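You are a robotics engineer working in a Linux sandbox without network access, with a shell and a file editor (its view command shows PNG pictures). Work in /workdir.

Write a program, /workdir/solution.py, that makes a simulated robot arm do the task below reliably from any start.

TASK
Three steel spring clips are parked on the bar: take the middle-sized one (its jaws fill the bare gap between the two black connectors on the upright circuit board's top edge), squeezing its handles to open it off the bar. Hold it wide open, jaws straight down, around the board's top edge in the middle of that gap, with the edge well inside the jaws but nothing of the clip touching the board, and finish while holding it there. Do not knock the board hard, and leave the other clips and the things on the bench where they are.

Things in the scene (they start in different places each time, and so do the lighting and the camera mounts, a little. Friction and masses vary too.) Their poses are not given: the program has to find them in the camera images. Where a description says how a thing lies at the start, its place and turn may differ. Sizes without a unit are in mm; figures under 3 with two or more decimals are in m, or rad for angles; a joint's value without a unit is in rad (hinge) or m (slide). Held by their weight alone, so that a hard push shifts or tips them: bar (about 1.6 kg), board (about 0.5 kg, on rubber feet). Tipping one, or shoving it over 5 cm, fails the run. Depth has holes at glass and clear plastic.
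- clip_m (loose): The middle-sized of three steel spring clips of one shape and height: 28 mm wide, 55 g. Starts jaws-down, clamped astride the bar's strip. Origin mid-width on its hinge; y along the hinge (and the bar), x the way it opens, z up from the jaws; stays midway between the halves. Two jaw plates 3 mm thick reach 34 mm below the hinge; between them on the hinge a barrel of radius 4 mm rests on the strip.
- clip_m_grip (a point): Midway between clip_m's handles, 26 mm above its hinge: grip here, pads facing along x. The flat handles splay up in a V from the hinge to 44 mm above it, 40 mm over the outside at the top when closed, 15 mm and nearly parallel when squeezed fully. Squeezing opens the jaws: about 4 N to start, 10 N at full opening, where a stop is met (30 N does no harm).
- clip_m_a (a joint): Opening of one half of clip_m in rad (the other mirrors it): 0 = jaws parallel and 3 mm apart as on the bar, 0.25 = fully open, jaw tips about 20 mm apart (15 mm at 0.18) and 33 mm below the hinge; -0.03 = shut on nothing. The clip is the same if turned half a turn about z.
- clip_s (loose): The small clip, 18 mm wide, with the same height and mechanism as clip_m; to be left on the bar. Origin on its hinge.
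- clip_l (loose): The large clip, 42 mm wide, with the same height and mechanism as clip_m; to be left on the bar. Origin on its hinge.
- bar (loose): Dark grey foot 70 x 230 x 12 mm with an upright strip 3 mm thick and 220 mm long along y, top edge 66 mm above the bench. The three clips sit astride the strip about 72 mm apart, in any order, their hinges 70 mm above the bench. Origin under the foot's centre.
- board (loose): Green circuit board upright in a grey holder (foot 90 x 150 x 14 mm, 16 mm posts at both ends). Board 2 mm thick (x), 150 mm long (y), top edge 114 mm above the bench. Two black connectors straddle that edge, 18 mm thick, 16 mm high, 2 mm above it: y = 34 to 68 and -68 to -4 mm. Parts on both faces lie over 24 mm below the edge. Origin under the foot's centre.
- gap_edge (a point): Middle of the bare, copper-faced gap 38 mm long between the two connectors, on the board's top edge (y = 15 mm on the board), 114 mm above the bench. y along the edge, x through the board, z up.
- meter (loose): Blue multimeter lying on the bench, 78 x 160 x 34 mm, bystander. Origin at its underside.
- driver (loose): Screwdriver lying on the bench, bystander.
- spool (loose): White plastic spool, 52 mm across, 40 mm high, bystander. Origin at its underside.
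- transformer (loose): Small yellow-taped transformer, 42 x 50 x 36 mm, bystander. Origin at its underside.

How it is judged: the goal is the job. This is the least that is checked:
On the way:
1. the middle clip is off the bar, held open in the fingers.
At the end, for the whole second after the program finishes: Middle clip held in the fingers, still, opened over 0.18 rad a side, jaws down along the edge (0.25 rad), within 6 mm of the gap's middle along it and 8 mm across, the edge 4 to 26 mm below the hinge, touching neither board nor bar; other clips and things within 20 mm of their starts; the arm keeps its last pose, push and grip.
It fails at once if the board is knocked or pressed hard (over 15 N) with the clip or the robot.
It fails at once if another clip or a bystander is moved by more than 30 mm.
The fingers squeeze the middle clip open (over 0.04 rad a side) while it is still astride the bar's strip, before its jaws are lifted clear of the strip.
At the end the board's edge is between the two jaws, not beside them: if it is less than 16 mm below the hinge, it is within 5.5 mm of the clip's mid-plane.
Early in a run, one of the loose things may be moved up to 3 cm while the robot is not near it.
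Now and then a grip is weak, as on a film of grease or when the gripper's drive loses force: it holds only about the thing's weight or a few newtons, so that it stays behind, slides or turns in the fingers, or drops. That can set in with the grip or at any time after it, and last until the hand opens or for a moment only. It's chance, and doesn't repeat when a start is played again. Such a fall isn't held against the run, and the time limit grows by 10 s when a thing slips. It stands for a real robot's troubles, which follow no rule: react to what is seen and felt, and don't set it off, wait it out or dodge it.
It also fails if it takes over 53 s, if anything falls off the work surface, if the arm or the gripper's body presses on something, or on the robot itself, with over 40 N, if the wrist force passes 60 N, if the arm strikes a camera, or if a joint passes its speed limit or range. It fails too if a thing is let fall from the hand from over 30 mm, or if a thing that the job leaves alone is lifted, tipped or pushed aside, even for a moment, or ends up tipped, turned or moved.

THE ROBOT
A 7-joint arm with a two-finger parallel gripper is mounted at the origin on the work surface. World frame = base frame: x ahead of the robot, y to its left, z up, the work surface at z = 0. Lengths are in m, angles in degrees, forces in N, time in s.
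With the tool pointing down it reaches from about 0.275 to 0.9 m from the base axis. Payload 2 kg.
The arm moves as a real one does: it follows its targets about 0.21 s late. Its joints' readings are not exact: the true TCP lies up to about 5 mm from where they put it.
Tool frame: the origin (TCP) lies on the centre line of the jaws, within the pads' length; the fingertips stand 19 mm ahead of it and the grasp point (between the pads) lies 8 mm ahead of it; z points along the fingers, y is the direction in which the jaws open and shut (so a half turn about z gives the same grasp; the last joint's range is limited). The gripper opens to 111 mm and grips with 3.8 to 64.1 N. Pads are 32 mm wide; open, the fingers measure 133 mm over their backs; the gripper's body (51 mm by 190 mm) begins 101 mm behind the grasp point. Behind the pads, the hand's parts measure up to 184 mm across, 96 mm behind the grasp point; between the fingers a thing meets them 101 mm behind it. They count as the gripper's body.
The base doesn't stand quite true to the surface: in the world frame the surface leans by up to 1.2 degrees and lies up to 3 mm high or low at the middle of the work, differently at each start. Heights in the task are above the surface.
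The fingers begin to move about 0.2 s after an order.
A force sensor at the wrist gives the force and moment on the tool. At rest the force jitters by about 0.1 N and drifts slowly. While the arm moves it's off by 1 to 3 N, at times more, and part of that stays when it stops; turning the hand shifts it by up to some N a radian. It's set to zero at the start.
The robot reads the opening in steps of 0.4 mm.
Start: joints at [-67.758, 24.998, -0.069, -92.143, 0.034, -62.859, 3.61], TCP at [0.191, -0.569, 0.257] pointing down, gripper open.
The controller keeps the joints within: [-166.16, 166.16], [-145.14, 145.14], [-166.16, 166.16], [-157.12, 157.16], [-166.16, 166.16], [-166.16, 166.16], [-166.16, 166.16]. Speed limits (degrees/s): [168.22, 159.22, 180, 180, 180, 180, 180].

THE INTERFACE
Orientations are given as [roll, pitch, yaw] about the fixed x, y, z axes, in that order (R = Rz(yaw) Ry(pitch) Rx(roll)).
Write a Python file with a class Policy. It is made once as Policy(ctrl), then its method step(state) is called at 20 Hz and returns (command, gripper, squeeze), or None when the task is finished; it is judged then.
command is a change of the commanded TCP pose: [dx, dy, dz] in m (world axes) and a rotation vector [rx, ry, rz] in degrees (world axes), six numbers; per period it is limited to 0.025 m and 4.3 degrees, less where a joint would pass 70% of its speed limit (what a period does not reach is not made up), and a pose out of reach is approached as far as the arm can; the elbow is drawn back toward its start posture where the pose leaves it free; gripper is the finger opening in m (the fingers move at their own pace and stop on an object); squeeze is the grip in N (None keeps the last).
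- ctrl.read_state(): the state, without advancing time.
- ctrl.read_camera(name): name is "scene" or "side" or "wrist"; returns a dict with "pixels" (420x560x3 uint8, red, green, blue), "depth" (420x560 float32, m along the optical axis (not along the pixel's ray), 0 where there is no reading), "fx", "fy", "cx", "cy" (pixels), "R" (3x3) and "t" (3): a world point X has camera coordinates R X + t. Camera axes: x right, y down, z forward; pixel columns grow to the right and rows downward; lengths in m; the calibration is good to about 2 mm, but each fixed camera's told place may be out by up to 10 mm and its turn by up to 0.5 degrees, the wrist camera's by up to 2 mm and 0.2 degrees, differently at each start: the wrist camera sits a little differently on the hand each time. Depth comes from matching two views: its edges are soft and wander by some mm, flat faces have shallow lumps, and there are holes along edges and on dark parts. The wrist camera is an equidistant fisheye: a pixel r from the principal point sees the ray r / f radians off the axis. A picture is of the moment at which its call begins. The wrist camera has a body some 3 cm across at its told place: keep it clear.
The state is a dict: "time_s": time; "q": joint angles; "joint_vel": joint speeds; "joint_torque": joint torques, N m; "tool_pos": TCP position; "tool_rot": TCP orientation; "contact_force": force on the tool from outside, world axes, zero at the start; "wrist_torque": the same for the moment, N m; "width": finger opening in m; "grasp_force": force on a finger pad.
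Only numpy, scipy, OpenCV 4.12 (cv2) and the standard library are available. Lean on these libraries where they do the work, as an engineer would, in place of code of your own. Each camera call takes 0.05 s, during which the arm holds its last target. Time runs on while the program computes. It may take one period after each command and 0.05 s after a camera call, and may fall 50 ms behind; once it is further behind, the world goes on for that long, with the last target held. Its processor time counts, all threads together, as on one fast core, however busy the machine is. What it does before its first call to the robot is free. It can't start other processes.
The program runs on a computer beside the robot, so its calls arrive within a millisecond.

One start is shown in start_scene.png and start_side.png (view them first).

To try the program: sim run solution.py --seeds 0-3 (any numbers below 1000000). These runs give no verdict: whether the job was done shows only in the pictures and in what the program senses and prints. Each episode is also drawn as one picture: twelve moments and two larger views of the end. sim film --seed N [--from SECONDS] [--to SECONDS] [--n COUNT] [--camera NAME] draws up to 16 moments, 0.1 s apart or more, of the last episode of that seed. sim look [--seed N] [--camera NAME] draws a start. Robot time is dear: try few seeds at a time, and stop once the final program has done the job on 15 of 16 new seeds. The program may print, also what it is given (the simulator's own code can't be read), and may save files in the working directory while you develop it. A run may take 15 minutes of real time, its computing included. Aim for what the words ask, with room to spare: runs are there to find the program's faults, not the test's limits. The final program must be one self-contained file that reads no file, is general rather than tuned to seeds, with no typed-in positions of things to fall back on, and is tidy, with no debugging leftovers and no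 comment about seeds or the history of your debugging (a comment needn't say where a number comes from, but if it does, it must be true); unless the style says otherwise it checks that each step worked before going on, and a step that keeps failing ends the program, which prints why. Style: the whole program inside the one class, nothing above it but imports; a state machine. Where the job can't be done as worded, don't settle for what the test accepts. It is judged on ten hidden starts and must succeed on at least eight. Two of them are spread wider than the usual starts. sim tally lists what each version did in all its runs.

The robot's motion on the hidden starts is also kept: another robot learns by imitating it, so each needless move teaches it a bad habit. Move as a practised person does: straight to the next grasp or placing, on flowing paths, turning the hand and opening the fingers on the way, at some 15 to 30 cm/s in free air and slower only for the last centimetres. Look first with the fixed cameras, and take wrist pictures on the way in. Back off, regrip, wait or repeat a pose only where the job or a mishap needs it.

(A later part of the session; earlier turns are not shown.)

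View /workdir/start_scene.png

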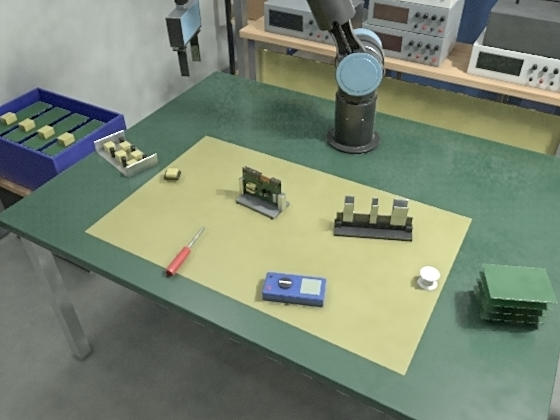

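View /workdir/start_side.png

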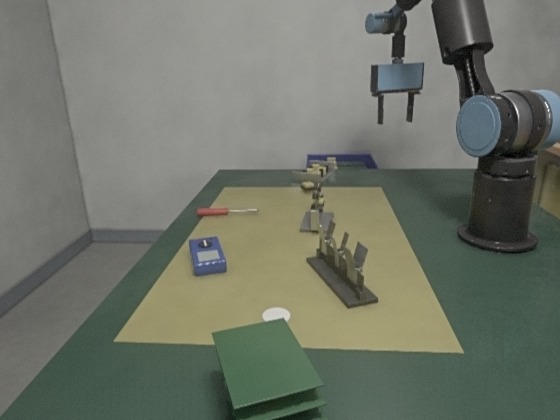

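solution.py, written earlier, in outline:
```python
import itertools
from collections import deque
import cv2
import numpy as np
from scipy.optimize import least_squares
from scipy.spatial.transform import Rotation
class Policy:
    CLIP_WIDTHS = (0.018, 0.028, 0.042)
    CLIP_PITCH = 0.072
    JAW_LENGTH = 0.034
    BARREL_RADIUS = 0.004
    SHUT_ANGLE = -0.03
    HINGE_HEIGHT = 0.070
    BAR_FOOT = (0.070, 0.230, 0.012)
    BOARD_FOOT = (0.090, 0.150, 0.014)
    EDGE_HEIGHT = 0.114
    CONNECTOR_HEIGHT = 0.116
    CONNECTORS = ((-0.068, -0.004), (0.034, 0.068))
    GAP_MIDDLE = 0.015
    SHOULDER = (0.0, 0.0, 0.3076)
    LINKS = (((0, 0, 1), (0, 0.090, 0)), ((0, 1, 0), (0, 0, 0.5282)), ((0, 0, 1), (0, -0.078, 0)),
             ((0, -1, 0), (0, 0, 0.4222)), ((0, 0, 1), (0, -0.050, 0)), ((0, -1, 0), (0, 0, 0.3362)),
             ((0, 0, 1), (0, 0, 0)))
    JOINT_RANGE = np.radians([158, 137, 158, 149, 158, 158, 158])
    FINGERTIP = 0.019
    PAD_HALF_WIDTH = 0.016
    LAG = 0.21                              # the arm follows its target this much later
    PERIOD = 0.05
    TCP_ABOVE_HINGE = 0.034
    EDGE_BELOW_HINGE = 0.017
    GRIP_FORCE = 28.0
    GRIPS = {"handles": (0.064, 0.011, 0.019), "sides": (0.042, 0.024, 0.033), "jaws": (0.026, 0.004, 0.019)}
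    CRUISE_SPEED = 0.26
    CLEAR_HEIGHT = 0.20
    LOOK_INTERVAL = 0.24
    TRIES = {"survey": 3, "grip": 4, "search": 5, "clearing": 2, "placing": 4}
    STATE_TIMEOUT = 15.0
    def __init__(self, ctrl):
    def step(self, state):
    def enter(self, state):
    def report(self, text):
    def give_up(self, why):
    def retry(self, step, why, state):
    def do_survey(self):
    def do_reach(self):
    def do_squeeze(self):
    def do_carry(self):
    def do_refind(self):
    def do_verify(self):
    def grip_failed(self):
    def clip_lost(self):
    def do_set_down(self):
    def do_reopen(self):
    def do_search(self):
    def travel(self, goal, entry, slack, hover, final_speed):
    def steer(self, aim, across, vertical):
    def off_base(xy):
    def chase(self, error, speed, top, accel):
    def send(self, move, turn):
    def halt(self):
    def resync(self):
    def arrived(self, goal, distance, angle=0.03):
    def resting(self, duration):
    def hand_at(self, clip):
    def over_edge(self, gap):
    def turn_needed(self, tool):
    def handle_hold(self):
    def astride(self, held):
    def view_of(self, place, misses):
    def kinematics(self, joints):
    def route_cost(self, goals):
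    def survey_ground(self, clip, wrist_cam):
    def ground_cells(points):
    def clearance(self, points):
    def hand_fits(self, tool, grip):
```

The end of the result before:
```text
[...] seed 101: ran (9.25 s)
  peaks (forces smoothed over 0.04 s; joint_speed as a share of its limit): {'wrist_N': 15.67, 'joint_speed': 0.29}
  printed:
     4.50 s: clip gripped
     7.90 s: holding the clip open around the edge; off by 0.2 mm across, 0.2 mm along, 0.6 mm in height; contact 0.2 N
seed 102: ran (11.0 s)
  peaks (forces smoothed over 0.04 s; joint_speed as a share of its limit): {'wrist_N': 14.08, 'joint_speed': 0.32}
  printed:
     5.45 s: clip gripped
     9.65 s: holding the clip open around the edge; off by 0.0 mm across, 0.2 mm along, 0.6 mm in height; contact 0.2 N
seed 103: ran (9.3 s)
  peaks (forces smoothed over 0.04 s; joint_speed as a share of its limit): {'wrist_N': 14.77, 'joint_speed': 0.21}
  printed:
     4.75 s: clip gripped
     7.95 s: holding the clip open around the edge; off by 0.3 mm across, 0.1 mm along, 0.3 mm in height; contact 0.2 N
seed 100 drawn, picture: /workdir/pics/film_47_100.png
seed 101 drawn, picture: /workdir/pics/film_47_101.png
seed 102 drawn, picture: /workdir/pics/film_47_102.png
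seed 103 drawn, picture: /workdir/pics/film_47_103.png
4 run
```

```bash
cd /workdir; cat > syn.py <<'E'
import pickle,numpy as np,cv2,sys,itertools
from solution import *
rng=np.random.default_rng(0);P0=Policy(None);d=pickle.load(open('d/s0.pkl','rb'))
def box(c,h,rot=0):
    R=Rotation.from_euler('y',rot).as_matrix();return P0.pose(R,c),np.array(h)
def render(cam,boxes):
    v,u=np.mgrid[:420,:560];D=np.dstack([(u-cam['cx'])/cam['fx'],(v-cam['cy'])/cam['fy'],np.ones(u.shape)])@cam['R'];o=-cam['R'].T@cam['t']
    z=np.where(D[...,2]<-.05,-o[2]/np.minimum(D[...,2],-.05),3.)
    for T,h in boxes:
        C=np.array(list(itertools.product(*zip(-h,h))))@T[:3,:3].T+T[:3,3];a,b,_=P0.project(dict(cam,name='s'),C)
        w=np.s_[max(0,int(b.min())):int(b.max())+2,max(0,int(a.min())):int(a.max())+2]
        dl=D[w]@T[:3,:3]+1e-12;ol=P0.to_local(T,o);t1=(-h-ol)/dl;t2=(h-ol)/dl;n=np.minimum(t1,t2).max(-1);f=np.maximum(t1,t2).min(-1)
        z[w]=np.where(n<f,np.minimum(z[w],n),z[w])
    sm=lambda s:(lambda g:g/g.std())(cv2.GaussianBlur(rng.normal(size=z.shape).astype(np.float32),(0,0),s))
    z=cv2.remap(z.astype(np.float32),(u+.8*sm(6)).astype(np.float32),(v+.8*sm(6)).astype(np.float32),0,borderMode=1)
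    z=cv2.GaussianBlur(z,(0,0),1.5);g=np.hypot(*np.gradient(z))
    z=z+z*z*(.0016*sm(6)+.001*rng.normal(size=z.shape))
    return np.where(g>.018*(1+.3*sm(3)),0,z).astype(np.float32)
bad=0;wrong=0;N=150
for i in range(N):
    while 1:
        s=rng.choice([-1,1]);a=np.array([rng.uniform(.33,.7),s*rng.uniform(.05,.38)]);b=np.array([rng.uniform(.33,.7),-s*rng.uniform(.05,.38)])
        if np.linalg.norm(a-b)>.24:break
    ha,hb=np.radians(90+rng.uniform(-60,60,2));A=P0.frame(np.zeros(3),a,ha);B=P0.frame(np.zeros(3),b,hb+np.pi*rng.integers(2))
    bx=[box([0,0,.006],[.035,.115,.006]),box([0,0,.039],[.0015,.11,.027])];W=rng.permutation([.018,.028,.042])
    for y,w in zip((-.072,0,.072),W):
        bx+=[box([0,y,.055],[.0045,w/2,.019])]+[box([k*.012,y,.0915],[.0015,w/2,.0225],k*.29) for k in(-1,1)]
    bb=[box([0,0,.007],[.045,.075,.007]),box([0,0,.064],[.001,.075,.05]),box([0,.051,.108],[.009,.017,.008]),box([0,-.036,.108],[.009,.032,.008]),box([0,-.035,.06],[.013,.02,.02])]+[box([0,k*.076,.04],[.008,.008,.034]) for k in(-1,1)]
    boxes=[(A@T,h) for T,h in bx]+[(B@T,h) for T,h in bb]
    cams={}
    for n in('scene','side'):
        c=dict(d[n]);c['depth']=render(c,boxes);c['t']=c['t']+rng.uniform(-.009,.009,3);cams[n]=c
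    class C:
        def read_camera(s,n):return cams[n]
    P=Policy(C());P.step(d['st'])
    if P.state!='reach':print(i,'FAIL',a,b,np.degrees([ha,hb]));bad+=1;continue
    ang=lambda X,Y:np.degrees(np.arccos(min(1,abs(X[:3,1]@Y[:3,1]))))
    e=[P.apart(P.bar,A)*1e3,ang(P.bar,A),P.apart(P.board,B)*1e3,ang(P.board,B)]
    wrong+=P.apart(P.clip,P0.shifted(A,y=(list(W).index(.028)-1)*.072))>.045
    if e[0]>35 or e[2]>35 or e[1]>10 or e[3]>10:bad+=1;print(i,np.round(e),a.round(2),b.round(2),np.degrees([ha,hb]).round())
print('bad',bad,'wrong slot',wrong,'of',N)
E
OMP_NUM_THREADS=1 python3 syn.py
```

```text
139 [61.  3.  7.  1.] [ 0.38 -0.18] [0.4  0.13] [ 34. 135.]
bad 1 wrong slot 8 of 150
```

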